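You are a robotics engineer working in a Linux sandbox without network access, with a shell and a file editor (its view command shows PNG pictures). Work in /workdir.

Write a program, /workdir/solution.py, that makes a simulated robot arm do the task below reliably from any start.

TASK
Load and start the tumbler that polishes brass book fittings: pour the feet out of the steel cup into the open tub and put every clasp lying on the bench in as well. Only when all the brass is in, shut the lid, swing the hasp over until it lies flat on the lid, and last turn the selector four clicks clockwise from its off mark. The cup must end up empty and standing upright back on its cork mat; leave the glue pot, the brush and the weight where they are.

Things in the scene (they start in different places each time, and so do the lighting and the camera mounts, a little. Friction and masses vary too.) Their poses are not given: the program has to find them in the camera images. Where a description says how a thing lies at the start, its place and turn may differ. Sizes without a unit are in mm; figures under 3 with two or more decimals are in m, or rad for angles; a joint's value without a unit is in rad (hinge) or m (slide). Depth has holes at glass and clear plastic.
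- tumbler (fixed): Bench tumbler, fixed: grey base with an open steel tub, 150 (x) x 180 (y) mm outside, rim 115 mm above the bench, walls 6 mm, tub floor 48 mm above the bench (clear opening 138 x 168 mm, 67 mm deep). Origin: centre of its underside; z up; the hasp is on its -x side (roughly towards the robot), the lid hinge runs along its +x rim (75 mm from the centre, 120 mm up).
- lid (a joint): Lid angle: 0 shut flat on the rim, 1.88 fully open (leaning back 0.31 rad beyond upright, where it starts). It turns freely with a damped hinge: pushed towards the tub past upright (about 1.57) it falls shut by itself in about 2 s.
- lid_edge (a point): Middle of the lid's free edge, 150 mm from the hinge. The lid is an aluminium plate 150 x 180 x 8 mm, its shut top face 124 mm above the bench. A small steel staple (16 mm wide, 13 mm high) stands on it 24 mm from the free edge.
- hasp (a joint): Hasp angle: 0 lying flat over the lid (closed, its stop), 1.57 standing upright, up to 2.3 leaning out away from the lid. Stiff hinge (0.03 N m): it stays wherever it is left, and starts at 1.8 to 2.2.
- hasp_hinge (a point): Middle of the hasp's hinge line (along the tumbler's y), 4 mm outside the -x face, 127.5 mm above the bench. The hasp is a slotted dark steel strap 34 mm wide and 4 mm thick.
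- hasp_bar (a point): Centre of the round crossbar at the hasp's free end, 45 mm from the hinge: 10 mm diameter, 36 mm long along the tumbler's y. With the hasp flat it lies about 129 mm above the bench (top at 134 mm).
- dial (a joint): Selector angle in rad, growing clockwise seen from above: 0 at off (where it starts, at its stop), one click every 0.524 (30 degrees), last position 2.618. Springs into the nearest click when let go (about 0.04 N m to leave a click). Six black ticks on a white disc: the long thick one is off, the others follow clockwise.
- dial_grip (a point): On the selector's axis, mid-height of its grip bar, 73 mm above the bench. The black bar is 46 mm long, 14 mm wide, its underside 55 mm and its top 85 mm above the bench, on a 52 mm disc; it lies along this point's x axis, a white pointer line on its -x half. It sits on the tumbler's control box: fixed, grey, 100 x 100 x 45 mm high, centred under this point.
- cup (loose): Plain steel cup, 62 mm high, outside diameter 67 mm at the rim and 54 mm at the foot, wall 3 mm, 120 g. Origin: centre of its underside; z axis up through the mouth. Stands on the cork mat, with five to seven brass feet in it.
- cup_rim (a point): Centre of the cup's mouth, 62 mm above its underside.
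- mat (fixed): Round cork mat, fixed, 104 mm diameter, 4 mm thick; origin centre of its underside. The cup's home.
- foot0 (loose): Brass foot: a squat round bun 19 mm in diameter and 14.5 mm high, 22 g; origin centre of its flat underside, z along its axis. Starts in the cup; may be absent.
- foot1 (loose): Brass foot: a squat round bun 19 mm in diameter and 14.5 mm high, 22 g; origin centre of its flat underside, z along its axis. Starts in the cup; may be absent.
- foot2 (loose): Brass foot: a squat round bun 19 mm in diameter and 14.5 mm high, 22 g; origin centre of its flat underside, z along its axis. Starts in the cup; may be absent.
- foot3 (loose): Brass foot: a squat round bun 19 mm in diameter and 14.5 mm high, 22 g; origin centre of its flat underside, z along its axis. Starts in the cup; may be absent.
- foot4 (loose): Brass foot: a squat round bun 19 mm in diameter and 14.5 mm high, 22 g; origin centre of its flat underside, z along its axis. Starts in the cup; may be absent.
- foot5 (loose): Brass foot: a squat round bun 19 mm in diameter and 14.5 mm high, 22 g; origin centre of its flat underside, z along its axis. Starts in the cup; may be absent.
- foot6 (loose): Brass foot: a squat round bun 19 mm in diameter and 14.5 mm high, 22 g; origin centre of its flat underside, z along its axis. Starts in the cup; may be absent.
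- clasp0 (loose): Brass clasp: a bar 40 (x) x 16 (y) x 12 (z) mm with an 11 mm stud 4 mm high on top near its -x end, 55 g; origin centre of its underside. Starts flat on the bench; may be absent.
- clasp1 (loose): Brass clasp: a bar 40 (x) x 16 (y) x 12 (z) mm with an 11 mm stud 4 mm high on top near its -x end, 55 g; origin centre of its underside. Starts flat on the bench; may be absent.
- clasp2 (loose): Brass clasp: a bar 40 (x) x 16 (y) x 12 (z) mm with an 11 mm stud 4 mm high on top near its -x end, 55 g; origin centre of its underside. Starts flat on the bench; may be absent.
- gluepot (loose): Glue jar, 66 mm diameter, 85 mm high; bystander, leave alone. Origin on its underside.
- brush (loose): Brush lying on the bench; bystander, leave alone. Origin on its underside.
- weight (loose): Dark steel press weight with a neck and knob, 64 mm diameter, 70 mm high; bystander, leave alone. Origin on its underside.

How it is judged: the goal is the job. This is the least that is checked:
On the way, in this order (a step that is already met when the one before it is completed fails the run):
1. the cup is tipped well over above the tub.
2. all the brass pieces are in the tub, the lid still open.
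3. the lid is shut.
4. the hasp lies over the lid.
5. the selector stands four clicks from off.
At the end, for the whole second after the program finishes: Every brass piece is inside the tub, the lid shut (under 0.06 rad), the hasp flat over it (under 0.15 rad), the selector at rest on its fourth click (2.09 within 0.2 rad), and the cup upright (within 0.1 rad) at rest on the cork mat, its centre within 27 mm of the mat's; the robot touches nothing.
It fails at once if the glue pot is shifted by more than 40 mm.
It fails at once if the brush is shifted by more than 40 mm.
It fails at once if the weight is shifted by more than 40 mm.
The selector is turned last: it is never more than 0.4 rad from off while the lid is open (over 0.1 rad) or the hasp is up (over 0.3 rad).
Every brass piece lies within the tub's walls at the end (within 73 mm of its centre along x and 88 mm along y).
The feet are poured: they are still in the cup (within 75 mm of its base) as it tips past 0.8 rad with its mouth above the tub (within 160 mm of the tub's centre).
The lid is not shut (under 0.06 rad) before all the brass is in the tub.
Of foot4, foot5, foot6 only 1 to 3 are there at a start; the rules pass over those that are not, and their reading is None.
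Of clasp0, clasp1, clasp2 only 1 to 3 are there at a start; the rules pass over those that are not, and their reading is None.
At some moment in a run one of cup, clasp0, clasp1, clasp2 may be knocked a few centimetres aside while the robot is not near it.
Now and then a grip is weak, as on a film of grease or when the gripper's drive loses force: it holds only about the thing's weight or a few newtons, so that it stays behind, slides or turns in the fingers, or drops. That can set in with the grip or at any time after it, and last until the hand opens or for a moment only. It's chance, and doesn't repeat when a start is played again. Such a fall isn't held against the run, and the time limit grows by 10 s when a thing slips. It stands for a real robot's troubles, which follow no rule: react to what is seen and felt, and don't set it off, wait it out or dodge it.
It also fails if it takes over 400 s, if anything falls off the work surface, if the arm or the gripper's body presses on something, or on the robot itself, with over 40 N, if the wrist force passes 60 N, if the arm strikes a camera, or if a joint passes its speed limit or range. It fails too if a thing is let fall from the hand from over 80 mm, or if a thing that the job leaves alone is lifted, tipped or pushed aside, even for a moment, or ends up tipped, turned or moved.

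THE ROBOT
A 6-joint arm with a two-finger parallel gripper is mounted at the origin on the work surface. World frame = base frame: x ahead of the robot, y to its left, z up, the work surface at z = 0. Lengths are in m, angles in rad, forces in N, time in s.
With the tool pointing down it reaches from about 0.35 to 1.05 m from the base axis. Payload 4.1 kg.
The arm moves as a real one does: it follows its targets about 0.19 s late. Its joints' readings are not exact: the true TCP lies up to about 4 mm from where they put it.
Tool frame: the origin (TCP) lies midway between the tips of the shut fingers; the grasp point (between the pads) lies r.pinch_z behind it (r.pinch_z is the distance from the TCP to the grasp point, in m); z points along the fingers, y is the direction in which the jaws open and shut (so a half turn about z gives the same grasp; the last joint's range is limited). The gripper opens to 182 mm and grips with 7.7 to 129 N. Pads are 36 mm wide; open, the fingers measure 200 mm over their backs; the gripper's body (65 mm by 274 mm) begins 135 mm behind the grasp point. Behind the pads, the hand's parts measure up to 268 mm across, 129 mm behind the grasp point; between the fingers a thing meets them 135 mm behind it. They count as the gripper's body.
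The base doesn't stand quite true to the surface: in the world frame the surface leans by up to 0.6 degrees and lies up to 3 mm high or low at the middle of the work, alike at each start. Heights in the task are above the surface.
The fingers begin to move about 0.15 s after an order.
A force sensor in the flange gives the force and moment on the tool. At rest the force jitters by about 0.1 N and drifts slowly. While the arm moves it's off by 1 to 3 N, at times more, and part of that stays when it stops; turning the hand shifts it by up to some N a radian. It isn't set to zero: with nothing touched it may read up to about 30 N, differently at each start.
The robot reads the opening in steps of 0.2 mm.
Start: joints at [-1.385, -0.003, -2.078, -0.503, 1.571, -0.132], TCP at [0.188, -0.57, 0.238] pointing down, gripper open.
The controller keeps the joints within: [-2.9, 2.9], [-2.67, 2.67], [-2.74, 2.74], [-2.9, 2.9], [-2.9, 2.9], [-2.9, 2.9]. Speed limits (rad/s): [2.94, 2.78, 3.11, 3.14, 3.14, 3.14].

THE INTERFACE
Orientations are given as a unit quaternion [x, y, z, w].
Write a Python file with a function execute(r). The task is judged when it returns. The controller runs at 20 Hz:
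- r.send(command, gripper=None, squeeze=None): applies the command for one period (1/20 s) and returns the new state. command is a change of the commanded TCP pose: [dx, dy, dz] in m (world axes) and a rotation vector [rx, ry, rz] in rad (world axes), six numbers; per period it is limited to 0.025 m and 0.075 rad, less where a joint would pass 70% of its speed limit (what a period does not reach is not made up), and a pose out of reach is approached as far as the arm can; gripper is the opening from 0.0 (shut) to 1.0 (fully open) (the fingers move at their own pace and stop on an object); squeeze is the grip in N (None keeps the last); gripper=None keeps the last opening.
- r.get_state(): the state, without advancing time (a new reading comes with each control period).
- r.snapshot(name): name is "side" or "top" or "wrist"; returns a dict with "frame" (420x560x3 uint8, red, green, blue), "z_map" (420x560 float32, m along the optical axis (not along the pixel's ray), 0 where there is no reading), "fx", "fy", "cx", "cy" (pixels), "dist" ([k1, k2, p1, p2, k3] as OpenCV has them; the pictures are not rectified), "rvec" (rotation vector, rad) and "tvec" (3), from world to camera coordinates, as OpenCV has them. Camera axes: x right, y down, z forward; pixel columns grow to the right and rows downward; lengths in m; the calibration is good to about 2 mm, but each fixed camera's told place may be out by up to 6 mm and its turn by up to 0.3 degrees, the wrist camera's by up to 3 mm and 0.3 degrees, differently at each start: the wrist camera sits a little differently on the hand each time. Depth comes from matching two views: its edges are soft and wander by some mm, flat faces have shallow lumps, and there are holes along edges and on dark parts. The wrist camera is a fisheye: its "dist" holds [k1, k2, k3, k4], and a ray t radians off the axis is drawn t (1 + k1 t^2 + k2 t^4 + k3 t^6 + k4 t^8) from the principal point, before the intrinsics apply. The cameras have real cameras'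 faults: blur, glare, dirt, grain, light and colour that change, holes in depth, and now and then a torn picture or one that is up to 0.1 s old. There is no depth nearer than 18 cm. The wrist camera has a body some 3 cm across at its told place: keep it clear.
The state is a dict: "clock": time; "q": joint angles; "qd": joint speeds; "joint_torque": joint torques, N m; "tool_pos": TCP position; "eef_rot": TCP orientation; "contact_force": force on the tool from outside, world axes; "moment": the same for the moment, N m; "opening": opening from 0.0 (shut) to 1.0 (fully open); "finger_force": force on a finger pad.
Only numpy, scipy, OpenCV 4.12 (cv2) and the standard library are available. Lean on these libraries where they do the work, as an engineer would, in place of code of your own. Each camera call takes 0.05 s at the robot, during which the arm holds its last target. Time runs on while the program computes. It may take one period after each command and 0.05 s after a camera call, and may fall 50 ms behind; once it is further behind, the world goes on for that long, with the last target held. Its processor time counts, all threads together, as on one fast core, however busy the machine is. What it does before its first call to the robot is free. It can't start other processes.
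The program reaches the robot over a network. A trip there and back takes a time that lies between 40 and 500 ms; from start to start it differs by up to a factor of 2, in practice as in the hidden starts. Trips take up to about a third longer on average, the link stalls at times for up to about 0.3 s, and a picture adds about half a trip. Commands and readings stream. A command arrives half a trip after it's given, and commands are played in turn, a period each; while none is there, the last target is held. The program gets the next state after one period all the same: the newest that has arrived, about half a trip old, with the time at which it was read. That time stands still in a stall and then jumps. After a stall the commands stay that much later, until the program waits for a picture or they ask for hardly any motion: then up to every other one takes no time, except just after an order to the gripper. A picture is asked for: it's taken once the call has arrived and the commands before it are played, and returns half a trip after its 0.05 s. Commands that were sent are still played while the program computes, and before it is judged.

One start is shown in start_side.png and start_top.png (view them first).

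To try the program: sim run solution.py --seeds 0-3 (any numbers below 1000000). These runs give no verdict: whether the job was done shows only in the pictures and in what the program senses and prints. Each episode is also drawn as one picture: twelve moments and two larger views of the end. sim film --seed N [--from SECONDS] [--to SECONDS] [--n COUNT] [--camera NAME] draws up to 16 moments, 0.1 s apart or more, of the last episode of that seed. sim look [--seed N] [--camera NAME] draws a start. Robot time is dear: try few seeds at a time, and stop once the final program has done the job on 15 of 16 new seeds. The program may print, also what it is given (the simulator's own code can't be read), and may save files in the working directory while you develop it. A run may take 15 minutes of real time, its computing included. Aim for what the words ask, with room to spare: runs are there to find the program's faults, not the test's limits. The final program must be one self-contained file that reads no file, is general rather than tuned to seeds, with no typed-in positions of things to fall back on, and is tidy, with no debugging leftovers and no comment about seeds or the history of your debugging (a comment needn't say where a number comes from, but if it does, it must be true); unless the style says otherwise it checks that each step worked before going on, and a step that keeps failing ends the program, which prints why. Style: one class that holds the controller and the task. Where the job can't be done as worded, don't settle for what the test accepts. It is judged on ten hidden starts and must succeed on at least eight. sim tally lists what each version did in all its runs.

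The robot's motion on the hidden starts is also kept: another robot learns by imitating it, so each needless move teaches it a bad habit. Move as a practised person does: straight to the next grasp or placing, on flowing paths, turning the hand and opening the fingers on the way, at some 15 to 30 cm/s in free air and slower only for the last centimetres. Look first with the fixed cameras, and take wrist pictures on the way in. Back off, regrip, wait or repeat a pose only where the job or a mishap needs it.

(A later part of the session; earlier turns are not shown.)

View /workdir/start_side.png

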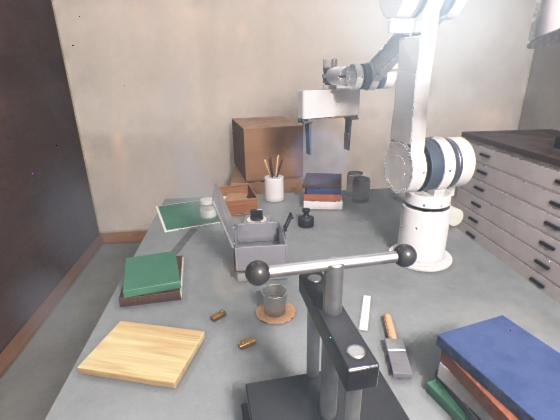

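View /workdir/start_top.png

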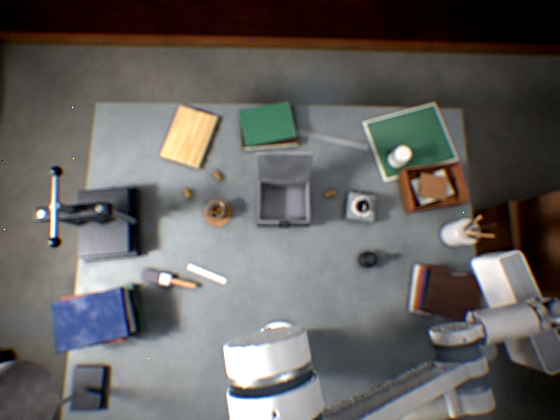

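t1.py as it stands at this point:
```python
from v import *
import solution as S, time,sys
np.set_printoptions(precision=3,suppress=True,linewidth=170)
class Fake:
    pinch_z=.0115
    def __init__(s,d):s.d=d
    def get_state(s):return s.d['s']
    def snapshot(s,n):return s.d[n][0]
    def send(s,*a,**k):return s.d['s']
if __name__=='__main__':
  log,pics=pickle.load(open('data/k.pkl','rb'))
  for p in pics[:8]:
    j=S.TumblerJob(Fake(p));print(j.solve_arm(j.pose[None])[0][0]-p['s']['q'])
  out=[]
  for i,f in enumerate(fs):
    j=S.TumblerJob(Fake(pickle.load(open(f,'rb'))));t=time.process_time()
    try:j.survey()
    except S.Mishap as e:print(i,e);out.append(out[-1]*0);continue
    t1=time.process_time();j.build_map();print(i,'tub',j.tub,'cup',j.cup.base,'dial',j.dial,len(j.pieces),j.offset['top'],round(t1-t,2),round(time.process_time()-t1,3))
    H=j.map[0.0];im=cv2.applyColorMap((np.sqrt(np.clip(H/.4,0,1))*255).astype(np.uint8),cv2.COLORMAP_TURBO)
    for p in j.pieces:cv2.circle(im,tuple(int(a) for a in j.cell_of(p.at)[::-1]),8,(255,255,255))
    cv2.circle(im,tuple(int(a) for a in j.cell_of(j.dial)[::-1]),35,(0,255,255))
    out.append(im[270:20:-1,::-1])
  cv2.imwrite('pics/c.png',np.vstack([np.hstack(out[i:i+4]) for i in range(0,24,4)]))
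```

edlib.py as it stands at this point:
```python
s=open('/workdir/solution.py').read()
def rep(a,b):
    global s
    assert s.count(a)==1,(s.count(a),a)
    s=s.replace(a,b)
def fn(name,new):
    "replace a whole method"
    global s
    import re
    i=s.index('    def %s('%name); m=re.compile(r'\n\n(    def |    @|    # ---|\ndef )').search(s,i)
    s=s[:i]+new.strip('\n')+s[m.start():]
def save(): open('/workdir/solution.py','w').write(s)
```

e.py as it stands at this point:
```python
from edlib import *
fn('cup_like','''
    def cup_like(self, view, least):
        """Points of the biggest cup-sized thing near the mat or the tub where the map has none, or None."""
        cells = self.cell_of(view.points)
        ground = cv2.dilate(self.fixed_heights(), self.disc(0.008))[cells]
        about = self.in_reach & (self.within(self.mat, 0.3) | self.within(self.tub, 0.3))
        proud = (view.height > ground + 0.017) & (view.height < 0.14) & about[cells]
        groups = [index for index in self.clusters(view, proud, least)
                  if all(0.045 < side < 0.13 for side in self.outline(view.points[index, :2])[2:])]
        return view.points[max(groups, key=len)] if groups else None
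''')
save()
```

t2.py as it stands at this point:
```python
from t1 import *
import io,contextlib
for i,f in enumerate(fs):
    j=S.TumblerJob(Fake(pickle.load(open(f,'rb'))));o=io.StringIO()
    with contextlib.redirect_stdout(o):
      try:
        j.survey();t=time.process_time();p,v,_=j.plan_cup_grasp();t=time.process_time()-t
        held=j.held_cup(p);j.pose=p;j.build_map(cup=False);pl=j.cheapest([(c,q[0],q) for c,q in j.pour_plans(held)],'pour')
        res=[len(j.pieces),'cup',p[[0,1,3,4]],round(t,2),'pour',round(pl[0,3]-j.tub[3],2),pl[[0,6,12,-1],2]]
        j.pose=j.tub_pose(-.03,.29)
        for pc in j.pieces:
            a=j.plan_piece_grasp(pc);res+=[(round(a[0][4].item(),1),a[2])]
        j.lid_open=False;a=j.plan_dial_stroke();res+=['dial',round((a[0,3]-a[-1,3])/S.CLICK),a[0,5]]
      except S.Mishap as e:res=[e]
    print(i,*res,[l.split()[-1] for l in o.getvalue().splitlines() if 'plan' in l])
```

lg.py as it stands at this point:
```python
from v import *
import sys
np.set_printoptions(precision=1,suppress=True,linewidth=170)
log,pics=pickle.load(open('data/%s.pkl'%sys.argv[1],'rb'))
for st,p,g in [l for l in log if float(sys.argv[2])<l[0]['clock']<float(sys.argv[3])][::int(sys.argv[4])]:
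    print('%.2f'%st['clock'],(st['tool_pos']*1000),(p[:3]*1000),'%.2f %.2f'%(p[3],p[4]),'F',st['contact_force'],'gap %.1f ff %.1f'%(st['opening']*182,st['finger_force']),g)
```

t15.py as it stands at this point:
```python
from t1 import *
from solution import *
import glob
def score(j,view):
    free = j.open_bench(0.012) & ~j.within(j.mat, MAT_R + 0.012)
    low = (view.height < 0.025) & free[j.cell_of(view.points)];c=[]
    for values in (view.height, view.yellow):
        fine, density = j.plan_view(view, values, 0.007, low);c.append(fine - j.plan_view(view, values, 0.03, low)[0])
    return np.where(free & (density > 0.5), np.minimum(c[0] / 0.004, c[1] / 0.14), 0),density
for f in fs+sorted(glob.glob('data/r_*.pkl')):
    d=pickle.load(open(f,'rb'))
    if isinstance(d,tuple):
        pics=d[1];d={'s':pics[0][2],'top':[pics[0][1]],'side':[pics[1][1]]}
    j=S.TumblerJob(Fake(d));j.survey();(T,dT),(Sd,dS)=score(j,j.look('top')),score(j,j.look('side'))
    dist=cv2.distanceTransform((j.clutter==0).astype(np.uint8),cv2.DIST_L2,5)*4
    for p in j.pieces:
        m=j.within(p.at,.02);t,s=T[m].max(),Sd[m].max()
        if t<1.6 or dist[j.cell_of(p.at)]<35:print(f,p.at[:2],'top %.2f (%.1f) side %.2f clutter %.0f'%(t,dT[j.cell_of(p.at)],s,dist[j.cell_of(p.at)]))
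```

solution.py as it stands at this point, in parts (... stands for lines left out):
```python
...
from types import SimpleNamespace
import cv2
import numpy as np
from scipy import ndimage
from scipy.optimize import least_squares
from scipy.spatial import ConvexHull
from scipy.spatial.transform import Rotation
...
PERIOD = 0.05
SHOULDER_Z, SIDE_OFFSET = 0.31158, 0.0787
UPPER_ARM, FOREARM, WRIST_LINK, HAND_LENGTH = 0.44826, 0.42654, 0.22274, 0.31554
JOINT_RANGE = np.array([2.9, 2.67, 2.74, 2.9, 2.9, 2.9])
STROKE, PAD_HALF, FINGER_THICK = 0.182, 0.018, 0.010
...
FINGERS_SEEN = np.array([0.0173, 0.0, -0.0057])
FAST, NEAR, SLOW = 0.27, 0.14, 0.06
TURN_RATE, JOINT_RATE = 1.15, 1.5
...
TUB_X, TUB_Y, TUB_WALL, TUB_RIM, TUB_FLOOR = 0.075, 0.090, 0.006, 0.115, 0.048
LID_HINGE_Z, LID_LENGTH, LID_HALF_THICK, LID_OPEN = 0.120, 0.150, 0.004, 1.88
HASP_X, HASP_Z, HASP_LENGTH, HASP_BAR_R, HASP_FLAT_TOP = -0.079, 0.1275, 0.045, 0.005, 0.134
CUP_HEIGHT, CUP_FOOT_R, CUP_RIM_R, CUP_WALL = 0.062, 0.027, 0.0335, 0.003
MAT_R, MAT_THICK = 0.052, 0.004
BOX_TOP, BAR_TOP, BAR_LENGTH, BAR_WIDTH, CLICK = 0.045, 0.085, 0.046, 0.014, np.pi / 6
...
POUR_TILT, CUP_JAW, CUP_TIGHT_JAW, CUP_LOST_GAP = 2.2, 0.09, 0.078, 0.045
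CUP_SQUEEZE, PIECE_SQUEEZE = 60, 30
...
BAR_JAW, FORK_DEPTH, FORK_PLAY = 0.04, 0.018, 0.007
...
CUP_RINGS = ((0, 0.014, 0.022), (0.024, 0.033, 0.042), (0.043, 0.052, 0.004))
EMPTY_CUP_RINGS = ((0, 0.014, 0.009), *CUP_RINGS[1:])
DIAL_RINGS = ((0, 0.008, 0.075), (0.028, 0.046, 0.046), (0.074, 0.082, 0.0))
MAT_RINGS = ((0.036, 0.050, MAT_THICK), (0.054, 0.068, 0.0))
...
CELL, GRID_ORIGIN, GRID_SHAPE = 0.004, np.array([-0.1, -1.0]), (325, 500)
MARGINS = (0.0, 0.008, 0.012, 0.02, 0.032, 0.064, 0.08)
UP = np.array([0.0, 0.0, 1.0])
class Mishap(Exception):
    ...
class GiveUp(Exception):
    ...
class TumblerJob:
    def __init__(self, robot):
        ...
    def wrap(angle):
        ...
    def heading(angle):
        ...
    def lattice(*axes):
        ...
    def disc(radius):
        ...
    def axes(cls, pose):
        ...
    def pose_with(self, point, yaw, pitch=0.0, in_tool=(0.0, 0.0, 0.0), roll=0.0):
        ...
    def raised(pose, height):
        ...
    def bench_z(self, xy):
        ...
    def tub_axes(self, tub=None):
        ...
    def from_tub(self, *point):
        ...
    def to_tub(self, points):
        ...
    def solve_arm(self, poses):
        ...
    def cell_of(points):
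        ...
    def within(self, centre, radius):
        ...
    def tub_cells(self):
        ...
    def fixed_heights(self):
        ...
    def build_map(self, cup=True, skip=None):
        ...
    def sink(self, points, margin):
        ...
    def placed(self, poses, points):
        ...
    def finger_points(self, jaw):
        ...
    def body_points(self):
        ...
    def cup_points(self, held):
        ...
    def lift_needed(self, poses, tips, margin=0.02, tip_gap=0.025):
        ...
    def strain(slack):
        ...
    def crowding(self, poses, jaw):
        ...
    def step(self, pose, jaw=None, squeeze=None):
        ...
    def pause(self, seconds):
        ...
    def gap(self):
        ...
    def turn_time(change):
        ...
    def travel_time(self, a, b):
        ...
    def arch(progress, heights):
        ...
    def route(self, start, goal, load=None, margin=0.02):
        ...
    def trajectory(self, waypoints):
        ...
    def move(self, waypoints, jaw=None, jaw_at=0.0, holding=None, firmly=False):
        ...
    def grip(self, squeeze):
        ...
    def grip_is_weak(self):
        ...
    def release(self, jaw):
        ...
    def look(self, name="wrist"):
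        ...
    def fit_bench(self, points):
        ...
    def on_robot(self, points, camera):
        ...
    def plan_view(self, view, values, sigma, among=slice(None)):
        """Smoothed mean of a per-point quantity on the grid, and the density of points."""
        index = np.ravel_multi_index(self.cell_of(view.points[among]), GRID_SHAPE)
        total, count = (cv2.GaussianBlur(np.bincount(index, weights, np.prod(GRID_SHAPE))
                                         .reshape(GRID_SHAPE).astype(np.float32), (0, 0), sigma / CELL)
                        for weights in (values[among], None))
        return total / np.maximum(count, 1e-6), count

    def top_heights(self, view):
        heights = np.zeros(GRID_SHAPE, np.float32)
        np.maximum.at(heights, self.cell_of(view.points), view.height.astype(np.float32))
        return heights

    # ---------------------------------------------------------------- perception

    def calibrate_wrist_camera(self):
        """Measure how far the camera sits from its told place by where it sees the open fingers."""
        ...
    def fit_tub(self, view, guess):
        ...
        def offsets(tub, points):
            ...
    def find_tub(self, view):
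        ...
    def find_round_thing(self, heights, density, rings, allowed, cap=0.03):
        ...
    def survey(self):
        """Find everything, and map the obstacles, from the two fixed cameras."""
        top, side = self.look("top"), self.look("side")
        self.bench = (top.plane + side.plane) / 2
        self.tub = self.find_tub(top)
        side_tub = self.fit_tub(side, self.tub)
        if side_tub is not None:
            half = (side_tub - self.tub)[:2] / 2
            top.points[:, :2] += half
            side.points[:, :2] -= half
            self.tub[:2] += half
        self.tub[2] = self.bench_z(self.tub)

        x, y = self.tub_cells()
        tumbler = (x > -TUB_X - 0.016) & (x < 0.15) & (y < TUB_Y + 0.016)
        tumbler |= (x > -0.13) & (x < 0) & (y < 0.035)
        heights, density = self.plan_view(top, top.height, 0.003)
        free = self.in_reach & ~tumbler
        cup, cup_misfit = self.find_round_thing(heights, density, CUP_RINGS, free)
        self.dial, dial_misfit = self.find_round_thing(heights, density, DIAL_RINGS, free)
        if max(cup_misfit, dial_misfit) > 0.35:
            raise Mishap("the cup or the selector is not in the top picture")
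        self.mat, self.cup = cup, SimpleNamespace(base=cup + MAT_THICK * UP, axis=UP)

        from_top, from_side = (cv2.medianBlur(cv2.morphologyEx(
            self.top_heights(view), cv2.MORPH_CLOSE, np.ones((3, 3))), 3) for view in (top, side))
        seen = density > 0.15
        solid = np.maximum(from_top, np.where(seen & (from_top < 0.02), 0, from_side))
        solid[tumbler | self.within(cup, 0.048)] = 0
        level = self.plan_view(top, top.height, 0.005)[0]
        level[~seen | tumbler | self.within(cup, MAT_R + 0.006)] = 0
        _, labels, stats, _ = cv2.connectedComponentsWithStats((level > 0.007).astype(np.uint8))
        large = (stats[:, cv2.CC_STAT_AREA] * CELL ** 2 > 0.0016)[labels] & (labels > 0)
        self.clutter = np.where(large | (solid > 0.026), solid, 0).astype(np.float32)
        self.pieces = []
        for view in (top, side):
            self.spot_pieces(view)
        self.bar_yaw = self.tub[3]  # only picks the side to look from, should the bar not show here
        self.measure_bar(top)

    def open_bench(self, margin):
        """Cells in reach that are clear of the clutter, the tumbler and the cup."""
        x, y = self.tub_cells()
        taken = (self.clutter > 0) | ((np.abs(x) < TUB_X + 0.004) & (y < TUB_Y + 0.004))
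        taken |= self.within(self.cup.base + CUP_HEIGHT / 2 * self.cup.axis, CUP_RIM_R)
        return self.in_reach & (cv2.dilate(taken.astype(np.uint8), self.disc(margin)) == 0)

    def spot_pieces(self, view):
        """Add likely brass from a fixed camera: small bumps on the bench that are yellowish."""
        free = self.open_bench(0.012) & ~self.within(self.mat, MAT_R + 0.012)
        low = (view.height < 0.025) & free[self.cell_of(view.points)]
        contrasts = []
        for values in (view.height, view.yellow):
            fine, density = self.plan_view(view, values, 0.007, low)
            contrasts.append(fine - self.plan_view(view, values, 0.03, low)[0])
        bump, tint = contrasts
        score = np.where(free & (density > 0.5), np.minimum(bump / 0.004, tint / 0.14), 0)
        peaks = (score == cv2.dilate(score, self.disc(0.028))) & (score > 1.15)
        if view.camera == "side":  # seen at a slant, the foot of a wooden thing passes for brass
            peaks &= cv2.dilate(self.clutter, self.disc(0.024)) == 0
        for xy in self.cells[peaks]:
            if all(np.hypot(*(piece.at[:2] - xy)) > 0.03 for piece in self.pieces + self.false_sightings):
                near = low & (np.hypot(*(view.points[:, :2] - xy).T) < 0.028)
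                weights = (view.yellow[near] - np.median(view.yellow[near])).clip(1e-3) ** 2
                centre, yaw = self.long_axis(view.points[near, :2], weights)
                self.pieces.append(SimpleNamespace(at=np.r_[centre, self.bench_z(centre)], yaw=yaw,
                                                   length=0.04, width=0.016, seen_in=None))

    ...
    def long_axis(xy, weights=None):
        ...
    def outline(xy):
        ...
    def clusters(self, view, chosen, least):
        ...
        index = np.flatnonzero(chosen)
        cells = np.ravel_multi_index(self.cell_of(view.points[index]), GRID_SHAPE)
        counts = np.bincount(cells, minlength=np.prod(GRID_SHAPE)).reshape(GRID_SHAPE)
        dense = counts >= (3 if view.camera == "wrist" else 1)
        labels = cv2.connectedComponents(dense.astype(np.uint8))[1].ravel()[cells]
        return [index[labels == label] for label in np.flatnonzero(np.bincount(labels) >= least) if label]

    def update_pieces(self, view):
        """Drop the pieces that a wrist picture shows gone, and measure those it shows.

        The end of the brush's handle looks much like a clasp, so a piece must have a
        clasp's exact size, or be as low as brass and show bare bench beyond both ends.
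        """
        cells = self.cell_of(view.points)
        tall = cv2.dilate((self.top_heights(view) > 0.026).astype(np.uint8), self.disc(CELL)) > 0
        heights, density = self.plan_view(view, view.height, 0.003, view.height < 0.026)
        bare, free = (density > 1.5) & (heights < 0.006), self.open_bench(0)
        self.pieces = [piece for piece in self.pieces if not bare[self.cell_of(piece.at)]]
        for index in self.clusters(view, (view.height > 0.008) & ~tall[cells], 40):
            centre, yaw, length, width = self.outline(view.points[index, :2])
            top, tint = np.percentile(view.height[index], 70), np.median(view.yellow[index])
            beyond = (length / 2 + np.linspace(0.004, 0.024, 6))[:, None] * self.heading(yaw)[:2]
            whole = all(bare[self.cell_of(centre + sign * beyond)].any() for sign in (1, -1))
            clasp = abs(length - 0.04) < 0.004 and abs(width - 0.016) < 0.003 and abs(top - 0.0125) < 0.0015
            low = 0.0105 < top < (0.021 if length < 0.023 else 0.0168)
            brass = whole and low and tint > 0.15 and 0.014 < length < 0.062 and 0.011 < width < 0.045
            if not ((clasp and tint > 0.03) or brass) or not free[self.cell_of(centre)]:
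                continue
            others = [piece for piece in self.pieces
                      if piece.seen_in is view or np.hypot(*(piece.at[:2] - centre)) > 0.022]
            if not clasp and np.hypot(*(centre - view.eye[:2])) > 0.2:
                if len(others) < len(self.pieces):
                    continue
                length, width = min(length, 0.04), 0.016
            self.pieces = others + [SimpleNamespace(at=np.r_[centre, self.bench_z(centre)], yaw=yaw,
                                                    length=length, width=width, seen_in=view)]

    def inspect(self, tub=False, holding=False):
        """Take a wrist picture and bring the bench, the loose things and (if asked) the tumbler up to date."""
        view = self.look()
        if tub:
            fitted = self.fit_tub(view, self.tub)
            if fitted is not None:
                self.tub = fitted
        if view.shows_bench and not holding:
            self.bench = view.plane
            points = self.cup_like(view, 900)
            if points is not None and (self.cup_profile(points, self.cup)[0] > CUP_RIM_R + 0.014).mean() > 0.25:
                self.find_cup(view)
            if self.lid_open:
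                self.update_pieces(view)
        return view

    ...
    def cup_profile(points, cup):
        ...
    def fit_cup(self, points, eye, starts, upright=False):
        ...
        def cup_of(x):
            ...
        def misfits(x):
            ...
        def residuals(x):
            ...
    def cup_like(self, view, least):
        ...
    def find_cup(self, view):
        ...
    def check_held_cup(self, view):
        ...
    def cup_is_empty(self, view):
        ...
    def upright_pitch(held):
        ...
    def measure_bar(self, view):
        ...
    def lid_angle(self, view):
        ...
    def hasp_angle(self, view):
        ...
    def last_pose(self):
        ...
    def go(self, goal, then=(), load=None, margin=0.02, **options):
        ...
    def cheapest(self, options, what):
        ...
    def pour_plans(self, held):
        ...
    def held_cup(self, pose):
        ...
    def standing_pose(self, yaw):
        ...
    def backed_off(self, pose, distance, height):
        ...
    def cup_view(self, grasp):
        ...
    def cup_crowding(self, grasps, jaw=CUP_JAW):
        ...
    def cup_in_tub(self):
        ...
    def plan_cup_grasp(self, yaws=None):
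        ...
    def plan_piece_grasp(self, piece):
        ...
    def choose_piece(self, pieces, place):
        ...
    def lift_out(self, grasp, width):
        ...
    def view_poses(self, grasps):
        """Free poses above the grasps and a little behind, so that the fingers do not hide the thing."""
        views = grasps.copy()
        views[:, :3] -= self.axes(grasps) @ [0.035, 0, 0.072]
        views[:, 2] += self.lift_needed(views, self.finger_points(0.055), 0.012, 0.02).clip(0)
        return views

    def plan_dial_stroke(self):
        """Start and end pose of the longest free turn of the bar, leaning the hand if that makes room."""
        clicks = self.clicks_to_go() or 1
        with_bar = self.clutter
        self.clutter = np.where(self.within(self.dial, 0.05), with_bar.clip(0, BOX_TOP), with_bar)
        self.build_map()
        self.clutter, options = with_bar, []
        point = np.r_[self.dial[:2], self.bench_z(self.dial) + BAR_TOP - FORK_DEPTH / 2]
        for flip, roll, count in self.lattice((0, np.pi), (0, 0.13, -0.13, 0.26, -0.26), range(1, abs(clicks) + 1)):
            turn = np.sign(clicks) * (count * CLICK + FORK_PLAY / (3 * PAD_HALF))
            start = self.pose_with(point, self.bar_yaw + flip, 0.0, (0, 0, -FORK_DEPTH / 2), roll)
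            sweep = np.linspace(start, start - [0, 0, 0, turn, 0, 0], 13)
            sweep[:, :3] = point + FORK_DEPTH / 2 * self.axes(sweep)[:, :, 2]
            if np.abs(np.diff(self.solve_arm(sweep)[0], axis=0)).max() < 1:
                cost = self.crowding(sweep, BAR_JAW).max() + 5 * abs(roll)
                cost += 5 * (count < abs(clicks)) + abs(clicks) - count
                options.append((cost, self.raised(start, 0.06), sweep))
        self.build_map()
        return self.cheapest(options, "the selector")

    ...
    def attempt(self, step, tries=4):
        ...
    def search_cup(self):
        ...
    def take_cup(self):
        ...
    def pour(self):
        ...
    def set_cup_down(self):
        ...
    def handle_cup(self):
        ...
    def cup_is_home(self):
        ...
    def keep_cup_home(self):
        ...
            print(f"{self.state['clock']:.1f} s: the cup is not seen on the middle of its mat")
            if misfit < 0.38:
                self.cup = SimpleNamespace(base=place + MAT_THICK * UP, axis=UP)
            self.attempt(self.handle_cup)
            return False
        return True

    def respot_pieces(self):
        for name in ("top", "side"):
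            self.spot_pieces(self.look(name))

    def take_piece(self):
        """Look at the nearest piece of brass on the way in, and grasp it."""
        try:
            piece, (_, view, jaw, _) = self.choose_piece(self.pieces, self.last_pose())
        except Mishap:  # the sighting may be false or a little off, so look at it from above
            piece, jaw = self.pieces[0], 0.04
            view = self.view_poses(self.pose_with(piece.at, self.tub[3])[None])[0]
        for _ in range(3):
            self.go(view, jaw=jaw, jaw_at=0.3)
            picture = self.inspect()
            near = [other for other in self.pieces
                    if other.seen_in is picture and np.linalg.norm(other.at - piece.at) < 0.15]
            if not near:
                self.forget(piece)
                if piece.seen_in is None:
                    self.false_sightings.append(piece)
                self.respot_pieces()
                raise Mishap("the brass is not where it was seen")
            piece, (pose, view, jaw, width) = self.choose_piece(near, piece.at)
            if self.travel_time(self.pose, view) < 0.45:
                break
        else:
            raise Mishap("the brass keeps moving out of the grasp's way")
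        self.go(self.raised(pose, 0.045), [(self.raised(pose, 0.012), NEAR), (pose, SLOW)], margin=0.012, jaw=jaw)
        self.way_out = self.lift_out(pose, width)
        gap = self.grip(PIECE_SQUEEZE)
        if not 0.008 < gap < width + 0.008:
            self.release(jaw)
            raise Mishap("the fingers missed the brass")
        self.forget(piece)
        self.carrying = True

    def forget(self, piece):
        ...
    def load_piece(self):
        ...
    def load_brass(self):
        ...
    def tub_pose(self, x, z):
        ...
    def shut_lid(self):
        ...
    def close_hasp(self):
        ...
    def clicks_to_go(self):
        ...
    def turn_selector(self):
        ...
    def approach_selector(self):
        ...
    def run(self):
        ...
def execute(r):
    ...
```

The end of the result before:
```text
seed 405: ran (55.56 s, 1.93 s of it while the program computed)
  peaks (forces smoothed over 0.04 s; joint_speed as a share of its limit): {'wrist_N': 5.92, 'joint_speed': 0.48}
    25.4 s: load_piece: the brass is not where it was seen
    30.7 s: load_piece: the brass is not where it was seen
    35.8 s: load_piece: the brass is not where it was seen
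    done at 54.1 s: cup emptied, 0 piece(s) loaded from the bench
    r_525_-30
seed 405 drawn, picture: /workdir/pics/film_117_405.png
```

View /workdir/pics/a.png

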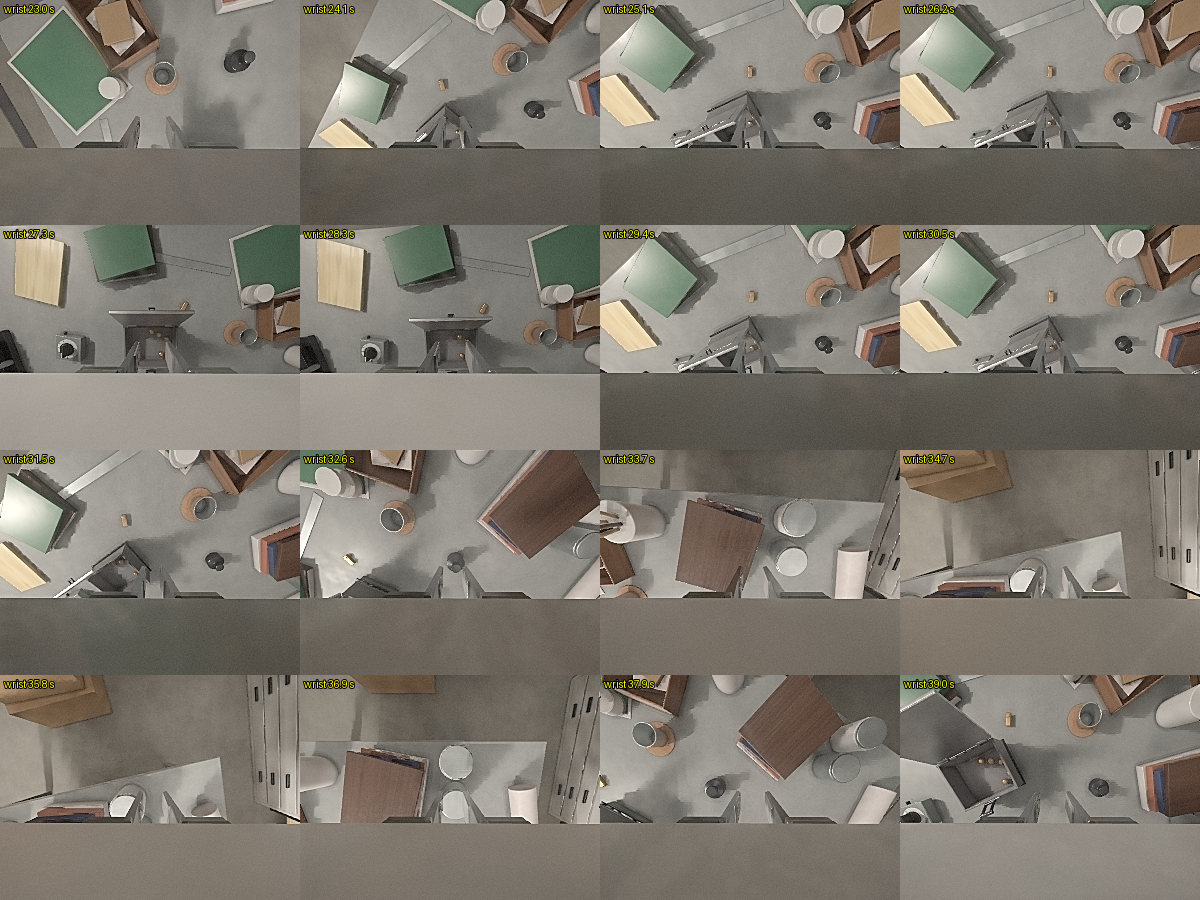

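```bash
cd /workdir && cat > t18.py <<'EOF'
from t1 import *
from solution import *
import inspect as I,textwrap
src=textwrap.dedent(I.getsource(TumblerJob.update_pieces)).replace("        if not ((clasp and","        print('     ',centre,len(index),'L %.4f W %.4f top %.4f tint %.2f'%(length,width,top,tint),whole,clasp,brass,'off %.2f'%np.hypot(*(centre-view.eye[:2])),'h %.2f'%view.eye[2])\n        if not ((clasp and")
exec(src,vars(S));TumblerJob.update_pieces=S.update_pieces
log,pics=pickle.load(open('data/%s.pkl'%sys.argv[1],'rb'))
j=S.TumblerJob(Fake({'s':pics[0][2],'top':[pics[0][1]],'side':[pics[1][1]]}));j.survey();print([(q.at,j.to_tub(q.at),q.yaw) for q in j.pieces])
for n,p,st,d in pics[3:]:
    if st['finger_force']>20 or not d['lid_open']:continue
    j.r.d[n]=[p];j.r.d['s']=st;j.state=st;j.pose=d['pose'];j.rotation=R.from_quat(st['eef_rot']);j.tub=d['tub']
    print(n,round(st['clock'],1),j.pose)
    if n=='wrist':j.inspect()
    else:j.spot_pieces(j.look(n))
    print('   ->',[(q.at,round(q.yaw,2),q.seen_in is not None) for q in j.pieces])
EOF
OMP_NUM_THREADS=1 python3 t18.py r_525_-30
```

```text
[(array([ 0.643, -0.172, -0.001]), array([ 0.125, -0.133, -0.   ]), np.float64(2.615198320935319))]
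wrist 4.6 [ 0.587 -0.379  0.127 -2.618  0.75   0.   ]
   -> [(array([ 0.643, -0.172, -0.001]), np.float64(2.62), False)]
wrist 21.6 [ 0.584 -0.347  0.125 -2.42   0.3    0.   ]
      [ 0.53  -0.405] 71 L 0.0207 W 0.0117 top 0.0082 tint -0.02 False False False off 0.08 h 0.38
   -> [(array([ 0.643, -0.172, -0.001]), np.float64(2.62), False)]
wrist 24.6 [ 0.633 -0.165  0.284 -0.526 -0.4    0.   ]
      [ 0.646 -0.172] 81 L 0.0368 W 0.0053 top 0.0120 tint 0.60 True False False off 0.15 h 0.48
      [0.786 0.33 ] 1654 L 0.1954 W 0.0976 top 0.0181 tint 0.15 False False False off 0.58 h 0.48
      [0.731 0.386] 57 L 0.0361 W 0.0202 top 0.0185 tint 0.15 False False False off 0.64 h 0.48
   -> [(array([ 0.643, -0.172, -0.001]), np.float64(2.62), False)]
top 25.0 [ 0.633 -0.165  0.284 -0.526 -0.4    0.   ]
   -> [(array([ 0.643, -0.172, -0.001]), np.float64(2.62), False), (array([-0.05 , -0.738, -0.001]), np.float64(1.31), False), (array([ 0.422, -0.054,  0.002]), np.float64(3.0), False)]
side 25.4 [ 0.633 -0.165  0.284 -0.526 -0.4    0.   ]
   -> [(array([ 0.643, -0.172, -0.001]), np.float64(2.62), False), (array([-0.05 , -0.738, -0.001]), np.float64(1.31), False), (array([ 0.422, -0.054,  0.002]), np.float64(3.0), False)]
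wrist 29.8 [-0.04  -0.704  0.126 -1.834  0.     0.   ]
   -> [(array([ 0.643, -0.172, -0.001]), np.float64(2.62), False), (array([ 0.422, -0.054,  0.002]), np.float64(3.0), False)]
top 30.2 [-0.04  -0.704  0.126 -1.834  0.     0.   ]
   -> [(array([ 0.643, -0.172, -0.001]), np.float64(2.62), False), (array([ 0.422, -0.054,  0.002]), np.float64(3.0), False)]
side 30.7 [-0.04  -0.704  0.126 -1.834  0.     0.   ]
   -> [(array([ 0.643, -0.172, -0.001]), np.float64(2.62), False), (array([ 0.422, -0.054,  0.002]), np.float64(3.0), False)]
wrist 34.9 [ 0.387 -0.052  0.202 -0.047  0.     0.   ]
      [ 0.258 -0.494] 93 L 0.0321 W 0.0039 top 0.0164 tint 0.01 False False False off 0.48 h 0.45
      [0.272 0.399] 43 L 0.0299 W 0.0028 top 0.0151 tint 0.28 True False False off 0.50 h 0.45
      [ 0.575 -0.473] 105 L 0.0305 W 0.0075 top 0.0173 tint 0.45 False False False off 0.43 h 0.45
      [0.695 0.326] 382 L 0.0406 W 0.0321 top 0.0178 tint 0.20 False False False off 0.45 h 0.45
   -> [(array([ 0.643, -0.172, -0.001]), np.float64(2.62), False)]
top 35.3 [ 0.387 -0.052  0.202 -0.047  0.     0.   ]
   -> [(array([ 0.643, -0.172, -0.001]), np.float64(2.62), False)]
side 35.8 [ 0.387 -0.052  0.202 -0.047  0.     0.   ]
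   -> [(array([ 0.643, -0.172, -0.001]), np.float64(2.62), False)]
wrist 37.8 [ 0.583 -0.032  0.295 -0.047  0.     0.   ]
      [ 0.649 -0.17 ] 212 L 0.0356 W 0.0154 top 0.0120 tint 0.59 False False False off 0.14 h 0.54
      [0.804 0.359] 8606 L 0.2237 W 0.1609 top 0.0181 tint 0.19 True False False off 0.41 h 0.54
   -> [(array([ 0.643, -0.172, -0.001]), np.float64(2.62), False)]
wrist 41.6 [ 0.4   -0.024  0.228 -0.05   0.     0.   ]
      [ 0.247 -0.491] 63 L 0.0269 W 0.0042 top 0.0147 tint 0.01 False False False off 0.52 h 0.47
      [0.286 0.444] 260 L 0.0480 W 0.0353 top 0.0197 tint -0.01 False False False off 0.51 h 0.47
      [ 0.616 -0.468] 42 L 0.0197 W 0.0052 top 0.0128 tint 0.47 True False False off 0.46 h 0.47
      [ 0.641 -0.167] 164 L 0.0259 W 0.0154 top 0.0122 tint 0.66 False False False off 0.22 h 0.47
      [ 0.644 -0.464] 42 L 0.0111 W 0.0046 top 0.0212 tint 0.41 False False False off 0.47 h 0.47
      [0.707 0.36 ] 1019 L 0.1086 W 0.0365 top 0.0181 tint 0.25 False False False off 0.45 h 0.47
   -> [(array([ 0.643, -0.172, -0.001]), np.float64(2.62), False)]
```

```bash
cd /workdir && cat > e.py <<'EOF'
from edlib import *
rep('''    def top_heights(self, view):
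        heights = np.zeros(GRID_SHAPE, np.float32)
        np.maximum.at(heights, self.cell_of(view.points), view.height.astype(np.float32))
''','''    def top_heights(self, view, below=np.inf):
        heights, among = np.zeros(GRID_SHAPE, np.float32), view.height < below
        np.maximum.at(heights, self.cell_of(view.points[among]), view.height[among].astype(np.float32))
''')
rep("(self.top_heights(view) > 0.026)","(self.top_heights(view, below=0.08) > 0.026)")
save()
EOF
python3 e.py; OMP_NUM_THREADS=1 python3 t18.py r_525_-30 | grep -A2 "wrist 24\|wrist 37"
cat > t19.py <<'EOF'
from t1 import *
from solution import *
import inspect as I,textwrap,glob
S.ROWS=[]
src=textwrap.dedent(I.getsource(TumblerJob.update_pieces)).replace("        if not ((clasp and","        if free[self.cell_of(centre)] and tint>.03 and .009<top<.021 and length<.07: ROWS.append((centre,len(index),length,width,top,tint,whole,((clasp and tint > 0.03) or brass),np.linalg.norm(np.r_[centre,0]-view.eye),self.tag,self.dist[self.cell_of(centre)]))\n        if not ((clasp and")
exec(src,vars(S));TumblerJob.update_pieces=S.update_pieces
out=[]
for f in sorted(glob.glob('data/r_*.pkl')):
    log,pics=pickle.load(open(f,'rb'))
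    if len(pics[2][3]['pose'])!=6 or 'lid_open' not in pics[2][3]:continue
    j=S.TumblerJob(Fake({'s':pics[0][2],'top':[pics[0][1]],'side':[pics[1][1]]}));j.survey();S.ROWS.clear()
    j.dist=cv2.distanceTransform((j.clutter==0).astype(np.uint8),cv2.DIST_L2,5)*4
    G=[st['tool_pos'][:2] for st,p,g in log if st['finger_force']>20 and st['opening']<.25 and st['tool_pos'][2]<.016]
    if '525_-30' in f:G=[[.646,-.172]]
    if '502_-90' in f:G=[[.632,-.185]]
    if not G:continue
    for n,p,st,d in pics[3:]:
        if n!='wrist' or st['finger_force']>20 or not d['lid_open']:continue
        j.r.d[n]=[p];j.r.d['s']=st;j.state=st;j.pose=d['pose'];j.rotation=R.from_quat(st['eef_rot']);j.tub=d['tub'];j.tag=f[5:-4]+' t%.0f'%st['clock']
        j.inspect()
    out+=[(np.linalg.norm(np.array(G)-r[0],axis=1).min()<.025,)+r for r in S.ROWS]
pickle.dump(out,open('rows.pkl','wb'))
for real in (True,False):
    R_=[r for r in out if r[0]==real];print('real' if real else 'other',len(R_),'accepted',sum(r[8] for r in R_),'tint pct',np.percentile([r[6] for r in R_],[0,5,50,95,100]))
    for r in R_:
        if (real and not r[8]) or (not real and (r[8] or r[6]>.25)):print('  ',r[1],'n%d L %.4f W %.4f top %.4f tint %.2f whole %d acc %d dist %.2f %s clutter %.0f'%r[2:])
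EOF
OMP_NUM_THREADS=1 python3 t19.py
```

```text
wrist 24.6 [ 0.633 -0.165  0.284 -0.526 -0.4    0.   ]
      [0.536 0.054] 83 L 0.0200 W 0.0071 top 0.1124 tint -0.02 False False False off 0.39 h 0.48
      [ 0.629 -0.037] 5337 L 0.1814 W 0.0490 top 0.2460 tint -0.00 True False False off 0.26 h 0.48
--
wrist 37.8 [ 0.583 -0.032  0.295 -0.047  0.     0.   ]
      [ 0.443 -0.036] 46 L 0.0276 W 0.0050 top 0.1138 tint -0.01 False False False off 0.22 h 0.54
      [ 0.613 -0.038] 6919 L 0.1899 W 0.0778 top 0.2387 tint -0.00 False False False off 0.05 h 0.54
real 98 accepted 89 tint pct [0.122 0.334 0.575 0.664 0.693]
   [ 0.649 -0.17 ] n212 L 0.0356 W 0.0154 top 0.0120 tint 0.59 whole 0 acc 0 dist 0.56 r_525_-30 t38 clutter 158
   [ 0.641 -0.167] n164 L 0.0259 W 0.0154 top 0.0122 tint 0.66 whole 0 acc 0 dist 0.52 r_525_-30 t42 clutter 162
   [ 0.478 -0.205] n195 L 0.0387 W 0.0042 top 0.0119 tint 0.59 whole 1 acc 0 dist 0.33 r_544_5 t35 clutter 45
   [ 0.601 -0.244] n48 L 0.0163 W 0.0073 top 0.0110 tint 0.58 whole 1 acc 0 dist 0.43 r_557_-77 t28 clutter 60
   [ 0.609 -0.206] n314 L 0.0237 W 0.0155 top 0.0156 tint 0.58 whole 0 acc 0 dist 0.32 r_596_-18 t9 clutter 177
   [ 0.609 -0.209] n81 L 0.0162 W 0.0099 top 0.0154 tint 0.50 whole 1 acc 0 dist 0.51 r_596_-18 t12 clutter 174
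   [ 0.679 -0.239] n134 L 0.0339 W 0.0124 top 0.0124 tint 0.46 whole 0 acc 0 dist 0.55 r_596_-18 t12 clutter 123
   [ 0.462 -0.263] n551 L 0.0353 W 0.0304 top 0.0158 tint 0.51 whole 0 acc 0 dist 0.39 r_596_-18 t14 clutter 116
   [0.506 0.389] n100 L 0.0144 W 0.0069 top 0.0131 tint 0.57 whole 1 acc 0 dist 0.35 r_599_46 t23 clutter 130
other 8 accepted 3 tint pct [0.035 0.119 0.356 0.627 0.634]
   [0.272 0.399] n43 L 0.0299 W 0.0028 top 0.0151 tint 0.28 whole 1 acc 0 dist 0.67 r_525_-30 t35 clutter 4
   [0.265 0.32 ] n43 L 0.0191 W 0.0035 top 0.0155 tint 0.28 whole 0 acc 0 dist 0.58 r_552_75 t32 clutter 4
   [0.279 0.352] n216 L 0.0551 W 0.0148 top 0.0170 tint 0.34 whole 1 acc 0 dist 0.68 r_557_-77 t70 clutter 11
   [0.59  0.169] n578 L 0.0397 W 0.0195 top 0.0123 tint 0.53 whole 1 acc 1 dist 0.38 r_563_3 t6 clutter 116
   [0.59  0.171] n418 L 0.0389 W 0.0147 top 0.0124 tint 0.63 whole 1 acc 1 dist 0.42 r_563_3 t22 clutter 119
   [0.586 0.171] n553 L 0.0391 W 0.0177 top 0.0122 tint 0.61 whole 1 acc 1 dist 0.38 r_563_3 t24 clutter 119
   [ 0.327 -0.371] n844 L 0.0426 W 0.0362 top 0.0208 tint 0.37 whole 0 acc 0 dist 0.39 r_596_-18 t24 clutter 104
```

```bash
cd /workdir && cat > e.py <<'EOF'
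from edlib import *
fn('update_pieces','''
    def update_pieces(self, view):
        """Drop the pieces that a wrist picture shows gone, measure those it shows, and note glimpses.

        The end of the brush's handle looks much like a clasp, so a piece is measured only if it
        has a clasp's exact size, or is as low as brass and shows bare bench beyond both ends.
        """
        cells, flat = self.cell_of(view.points), view.height < 0.026
        tall = cv2.dilate((self.top_heights(view, below=0.08) > 0.026).astype(np.uint8), self.disc(CELL)) > 0
        heights, density = self.plan_view(view, view.height, 0.003, flat)
        bare, free, well_clear = (density > 1.5) & (heights < 0.006), self.open_bench(0), self.open_bench(0.012)
        self.pieces = [piece for piece in self.pieces if not bare[self.cell_of(piece.at)]]
        for index in self.clusters(view, flat & (view.height > 0.008) & ~tall[cells], 40):
            centre, yaw, length, width = self.outline(view.points[index, :2])
            if length > 0.062 or not free[self.cell_of(centre)]:
                continue
            top, tint = np.percentile(view.height[index], 70), np.median(view.yellow[index])
            beyond = (length / 2 + np.linspace(0.004, 0.024, 6))[:, None] * self.heading(yaw)[:2]
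            whole = all(bare[self.cell_of(centre + sign * beyond)].any() for sign in (1, -1))
            clasp = abs(length - 0.04) < 0.004 and abs(width - 0.016) < 0.003 and abs(top - 0.0125) < 0.0015
            low = 0.0105 < top < (0.021 if length < 0.023 else 0.0168)
            brass = whole and low and tint > 0.15 and length > 0.014 and 0.011 < width < 0.045
            if (clasp and tint > 0.03) or (brass and np.hypot(*(centre - view.eye[:2])) < 0.2):
                self.pieces = [piece for piece in self.pieces
                               if piece.seen_in is view or np.hypot(*(piece.at[:2] - centre)) > 0.022]
                self.pieces.append(SimpleNamespace(at=np.r_[centre, self.bench_z(centre)], yaw=yaw,
                                                   length=length, width=width, seen_in=view))
            elif brass or (self.clasp_like(view, index) and well_clear[self.cell_of(centre)]):
                self.note_sighting(centre, yaw)

    @staticmethod
    def clasp_like(view, index):
        """True if these points have a clasp's height and strong colour, whatever their outline."""
        return (len(index) > 25 and 0.0105 < np.percentile(view.height[index], 70) < 0.0145
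                and np.median(view.yellow[index]) > 0.42)

    def ruled_out(self, piece, view):
        """True if the picture shows the piece's place, and nothing like a clasp there."""
        there = (np.hypot(*(view.points[:, :2] - piece.at[:2]).T) < 0.02) & (view.height < 0.14)
        return there.sum() > 150 and not self.clasp_like(view, np.flatnonzero(there & (view.height > 0.008)))
''')
rep('''        for xy in self.cells[peaks]:
            if all(np.hypot(*(piece.at[:2] - xy)) > 0.03 for piece in self.pieces + self.false_sightings):
                near = low & (np.hypot(*(view.points[:, :2] - xy).T) < 0.028)
                weights = (view.yellow[near] - np.median(view.yellow[near])).clip(1e-3) ** 2
                centre, yaw = self.long_axis(view.points[near, :2], weights)
                self.pieces.append(SimpleNamespace(at=np.r_[centre, self.bench_z(centre)], yaw=yaw,
                                                   length=0.04, width=0.016, seen_in=None))
''','''        for xy in self.cells[peaks & among]:
            near = low & (np.hypot(*(view.points[:, :2] - xy).T) < 0.028)
            weights = (view.yellow[near] - np.median(view.yellow[near])).clip(1e-3) ** 2
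            self.note_sighting(*self.long_axis(view.points[near, :2], weights))

    def note_sighting(self, centre, yaw):
        """Add a likely clasp that has yet to be measured, unless the place is known already."""
        if all(np.hypot(*(piece.at[:2] - centre)) > 0.03 for piece in self.pieces + self.false_sightings):
            self.pieces.append(SimpleNamespace(at=np.r_[centre, self.bench_z(centre)], yaw=yaw,
                                               length=0.04, width=0.016, seen_in=None))
''')
rep("def spot_pieces(self, view):","def spot_pieces(self, view, among):")
rep("            self.spot_pieces(view)\n","            self.spot_pieces(view, self.in_reach)\n")
rep('''    def respot_pieces(self):
        for name in ("top", "side"):
            self.spot_pieces(self.look(name))
''','''    def respot_pieces(self):
        """Search round the hand with the fixed cameras for brass that was knocked or dropped."""
        for name in ("top", "side"):
            self.spot_pieces(self.look(name), self.within(self.pose, 0.3))
''')
rep('''    def plan_dial_stroke(self):''','''    def other_view(self, piece):
        """A low, free view of the piece from another side than the hand's present one."""
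        self.build_map()
        views = self.view_poses(np.array([self.pose_with(piece.at, self.pose[3] + turn)
                                          for turn in np.arange(1, 8) * np.pi / 4]))
        return self.cheapest(zip(self.crowding(views, 0.055) + 30 * views[:, 2], views, views), "a view of the brass")

    def plan_dial_stroke(self):''')
i=s.index('        try:\n            piece, (_, view, jaw, _)');k=s.index('        self.go(self.raised(pose, 0.045), [(self.raised(pose, 0.012)')
rep(s[i:k],'''        try:
            piece, (pose, view, jaw, _) = self.choose_piece(self.pieces, self.last_pose())
        except Mishap:  # the sighting may be false or a little off
            piece, pose, view, jaw = self.pieces[0], None, self.other_view(self.pieces[0]), 0.055
        for _ in range(4):
            self.go(view, jaw=jaw, jaw_at=0.3)
            picture, on_the_way_in = self.inspect(), pose is not None
            near = [other for other in self.pieces
                    if other.seen_in is picture and np.linalg.norm(other.at - piece.at) < 0.15]
            if near:
                piece, (pose, view, jaw, width) = self.choose_piece(near, piece.at)
                if not on_the_way_in or self.travel_time(self.pose, view) < 0.45:
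                    break
            elif self.ruled_out(piece, picture):
                self.forget(piece)
                if piece.seen_in is None:
                    self.false_sightings.append(piece)
                self.respot_pieces()
                raise Mishap("there is no brass where it seemed to be")
            else:
                pose, view, jaw = None, self.other_view(piece), 0.055
        else:
            raise Mishap("the brass cannot be measured")
''')
save()
EOF
sed -i 's/^from edlib import \*$/from edlib import *\nimport edlib/; s/^i=s.index/s=edlib.s;i=s.index/' e.py; python3 e.py; awk 'length>120' solution.py
sed -i 's/"        if not ((clasp and","/"        if (clasp and tint","/; s/\\n        if not ((clasp and"/\\n        if (clasp and tint"/' t18.py t19.py; sed -i 's/j.spot_pieces(j.look(n))/j.spot_pieces(j.look(n),j.within(j.pose,.3))/' t18.py
sed -i 's/((clasp and tint > 0.03) or brass),np.linalg/((clasp and tint > 0.03) or brass)+2*bool(self.clasp_like(view,index) and well_clear[self.cell_of(centre)]),np.linalg/; s/(real and not r\[8\])/(real and not r[8]%2)/' t19.py
OMP_NUM_THREADS=1 python3 t18.py r_525_-30 | cut -c1-170; OMP_NUM_THREADS=1 python3 t19.py;  OMP_NUM_THREADS=1 python3 t2.py | cut -d' ' -f1,2 | tr '\n' ';'
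```

```text
[(array([ 0.643, -0.172, -0.001]), array([ 0.125, -0.133, -0.   ]), np.float64(2.615198320935319))]
wrist 4.6 [ 0.587 -0.379  0.127 -2.618  0.75   0.   ]
   -> [(array([ 0.643, -0.172, -0.001]), np.float64(2.62), False)]
wrist 21.6 [ 0.584 -0.347  0.125 -2.42   0.3    0.   ]
   -> [(array([ 0.643, -0.172, -0.001]), np.float64(2.62), False)]
wrist 24.6 [ 0.633 -0.165  0.284 -0.526 -0.4    0.   ]
      [ 0.648 -0.169] 277 L 0.0399 W 0.0133 top 0.0121 tint 0.63 True True True off 0.15 h 0.48
   -> [(array([ 0.648, -0.169,  0.003]), np.float64(2.6), True)]
top 25.0 [ 0.633 -0.165  0.284 -0.526 -0.4    0.   ]
   -> [(array([ 0.648, -0.169,  0.003]), np.float64(2.6), True), (array([ 0.422, -0.054,  0.002]), np.float64(3.0), False)]
side 25.4 [ 0.633 -0.165  0.284 -0.526 -0.4    0.   ]
   -> [(array([ 0.648, -0.169,  0.003]), np.float64(2.6), True), (array([ 0.422, -0.054,  0.002]), np.float64(3.0), False)]
wrist 29.8 [-0.04  -0.704  0.126 -1.834  0.     0.   ]
   -> [(array([ 0.648, -0.169,  0.003]), np.float64(2.6), True), (array([ 0.422, -0.054,  0.002]), np.float64(3.0), False)]
top 30.2 [-0.04  -0.704  0.126 -1.834  0.     0.   ]
   -> [(array([ 0.648, -0.169,  0.003]), np.float64(2.6), True), (array([ 0.422, -0.054,  0.002]), np.float64(3.0), False)]
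side 30.7 [-0.04  -0.704  0.126 -1.834  0.     0.   ]
   -> [(array([ 0.648, -0.169,  0.003]), np.float64(2.6), True), (array([ 0.422, -0.054,  0.002]), np.float64(3.0), False)]
wrist 34.9 [ 0.387 -0.052  0.202 -0.047  0.     0.   ]
      [0.272 0.399] 43 L 0.0299 W 0.0028 top 0.0151 tint 0.28 True False False off 0.50 h 0.45
   -> [(array([ 0.648, -0.169,  0.003]), np.float64(2.6), True)]
top 35.3 [ 0.387 -0.052  0.202 -0.047  0.     0.   ]
   -> [(array([ 0.648, -0.169,  0.003]), np.float64(2.6), True)]
side 35.8 [ 0.387 -0.052  0.202 -0.047  0.     0.   ]
   -> [(array([ 0.648, -0.169,  0.003]), np.float64(2.6), True)]
wrist 37.8 [ 0.583 -0.032  0.295 -0.047  0.     0.   ]
      [ 0.649 -0.17 ] 212 L 0.0356 W 0.0154 top 0.0120 tint 0.59 False False False off 0.14 h 0.54
   -> [(array([ 0.648, -0.169,  0.003]), np.float64(2.6), True)]
wrist 41.6 [ 0.4   -0.024  0.228 -0.05   0.     0.   ]
      [ 0.641 -0.167] 164 L 0.0259 W 0.0154 top 0.0122 tint 0.66 False False False off 0.22 h 0.47
   -> [(array([ 0.648, -0.169,  0.003]), np.float64(2.6), True)]
real 99 accepted 249 tint pct [0.122 0.35  0.576 0.664 0.693]
   [ 0.649 -0.17 ] n212 L 0.0356 W 0.0154 top 0.0120 tint 0.59 whole 0 acc 2 dist 0.56 r_525_-30 t38 clutter 158
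   [ 0.641 -0.167] n164 L 0.0259 W 0.0154 top 0.0122 tint 0.66 whole 0 acc 2 dist 0.52 r_525_-30 t42 clutter 162
   [ 0.478 -0.205] n195 L 0.0387 W 0.0042 top 0.0119 tint 0.59 whole 1 acc 2 dist 0.33 r_544_5 t35 clutter 45
   [ 0.601 -0.244] n48 L 0.0163 W 0.0073 top 0.0110 tint 0.58 whole 1 acc 2 dist 0.43 r_557_-77 t28 clutter 60
   [ 0.46  -0.263] n618 L 0.0355 W 0.0326 top 0.0149 tint 0.56 whole 0 acc 0 dist 0.34 r_596_-18 t9 clutter 116
   [ 0.609 -0.206] n314 L 0.0237 W 0.0155 top 0.0156 tint 0.58 whole 0 acc 0 dist 0.32 r_596_-18 t9 clutter 177
   [ 0.609 -0.209] n81 L 0.0162 W 0.0099 top 0.0154 tint 0.50 whole 1 acc 0 dist 0.51 r_596_-18 t12 clutter 174
   [ 0.679 -0.239] n134 L 0.0339 W 0.0124 top 0.0124 tint 0.46 whole 0 acc 2 dist 0.55 r_596_-18 t12 clutter 123
   [ 0.462 -0.263] n551 L 0.0353 W 0.0304 top 0.0158 tint 0.51 whole 0 acc 0 dist 0.39 r_596_-18 t14 clutter 116
   [0.506 0.389] n100 L 0.0144 W 0.0069 top 0.0131 tint 0.57 whole 1 acc 2 dist 0.35 r_599_46 t23 clutter 130
other 8 accepted 9 tint pct [0.035 0.119 0.356 0.627 0.634]
   [0.272 0.399] n43 L 0.0299 W 0.0028 top 0.0151 tint 0.28 whole 1 acc 0 dist 0.67 r_525_-30 t35 clutter 4
   [0.265 0.32 ] n43 L 0.0191 W 0.0035 top 0.0155 tint 0.28 whole 0 acc 0 dist 0.58 r_552_75 t32 clutter 4
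   [0.279 0.352] n216 L 0.0551 W 0.0148 top 0.0170 tint 0.34 whole 1 acc 0 dist 0.68 r_557_-77 t70 clutter 11
   [0.59  0.169] n578 L 0.0397 W 0.0195 top 0.0123 tint 0.53 whole 1 acc 3 dist 0.38 r_563_3 t6 clutter 116
   [0.59  0.171] n418 L 0.0389 W 0.0147 top 0.0124 tint 0.63 whole 1 acc 3 dist 0.42 r_563_3 t22 clutter 119
   [0.586 0.171] n553 L 0.0391 W 0.0177 top 0.0122 tint 0.61 whole 1 acc 3 dist 0.38 r_563_3 t24 clutter 119
   [ 0.327 -0.371] n844 L 0.0426 W 0.0362 top 0.0208 tint 0.37 whole 0 acc 0 dist 0.39 r_596_-18 t24 clutter 104
0 1;1 1;2 3;3 3;4 1;5 1;6 2;7 2;8 3;9 2;10 1;11 3;12 3;13 3;14 2;15 3;16 1;17 2;18 2;19 3;20 2;21 3;22 3;23 3;
```

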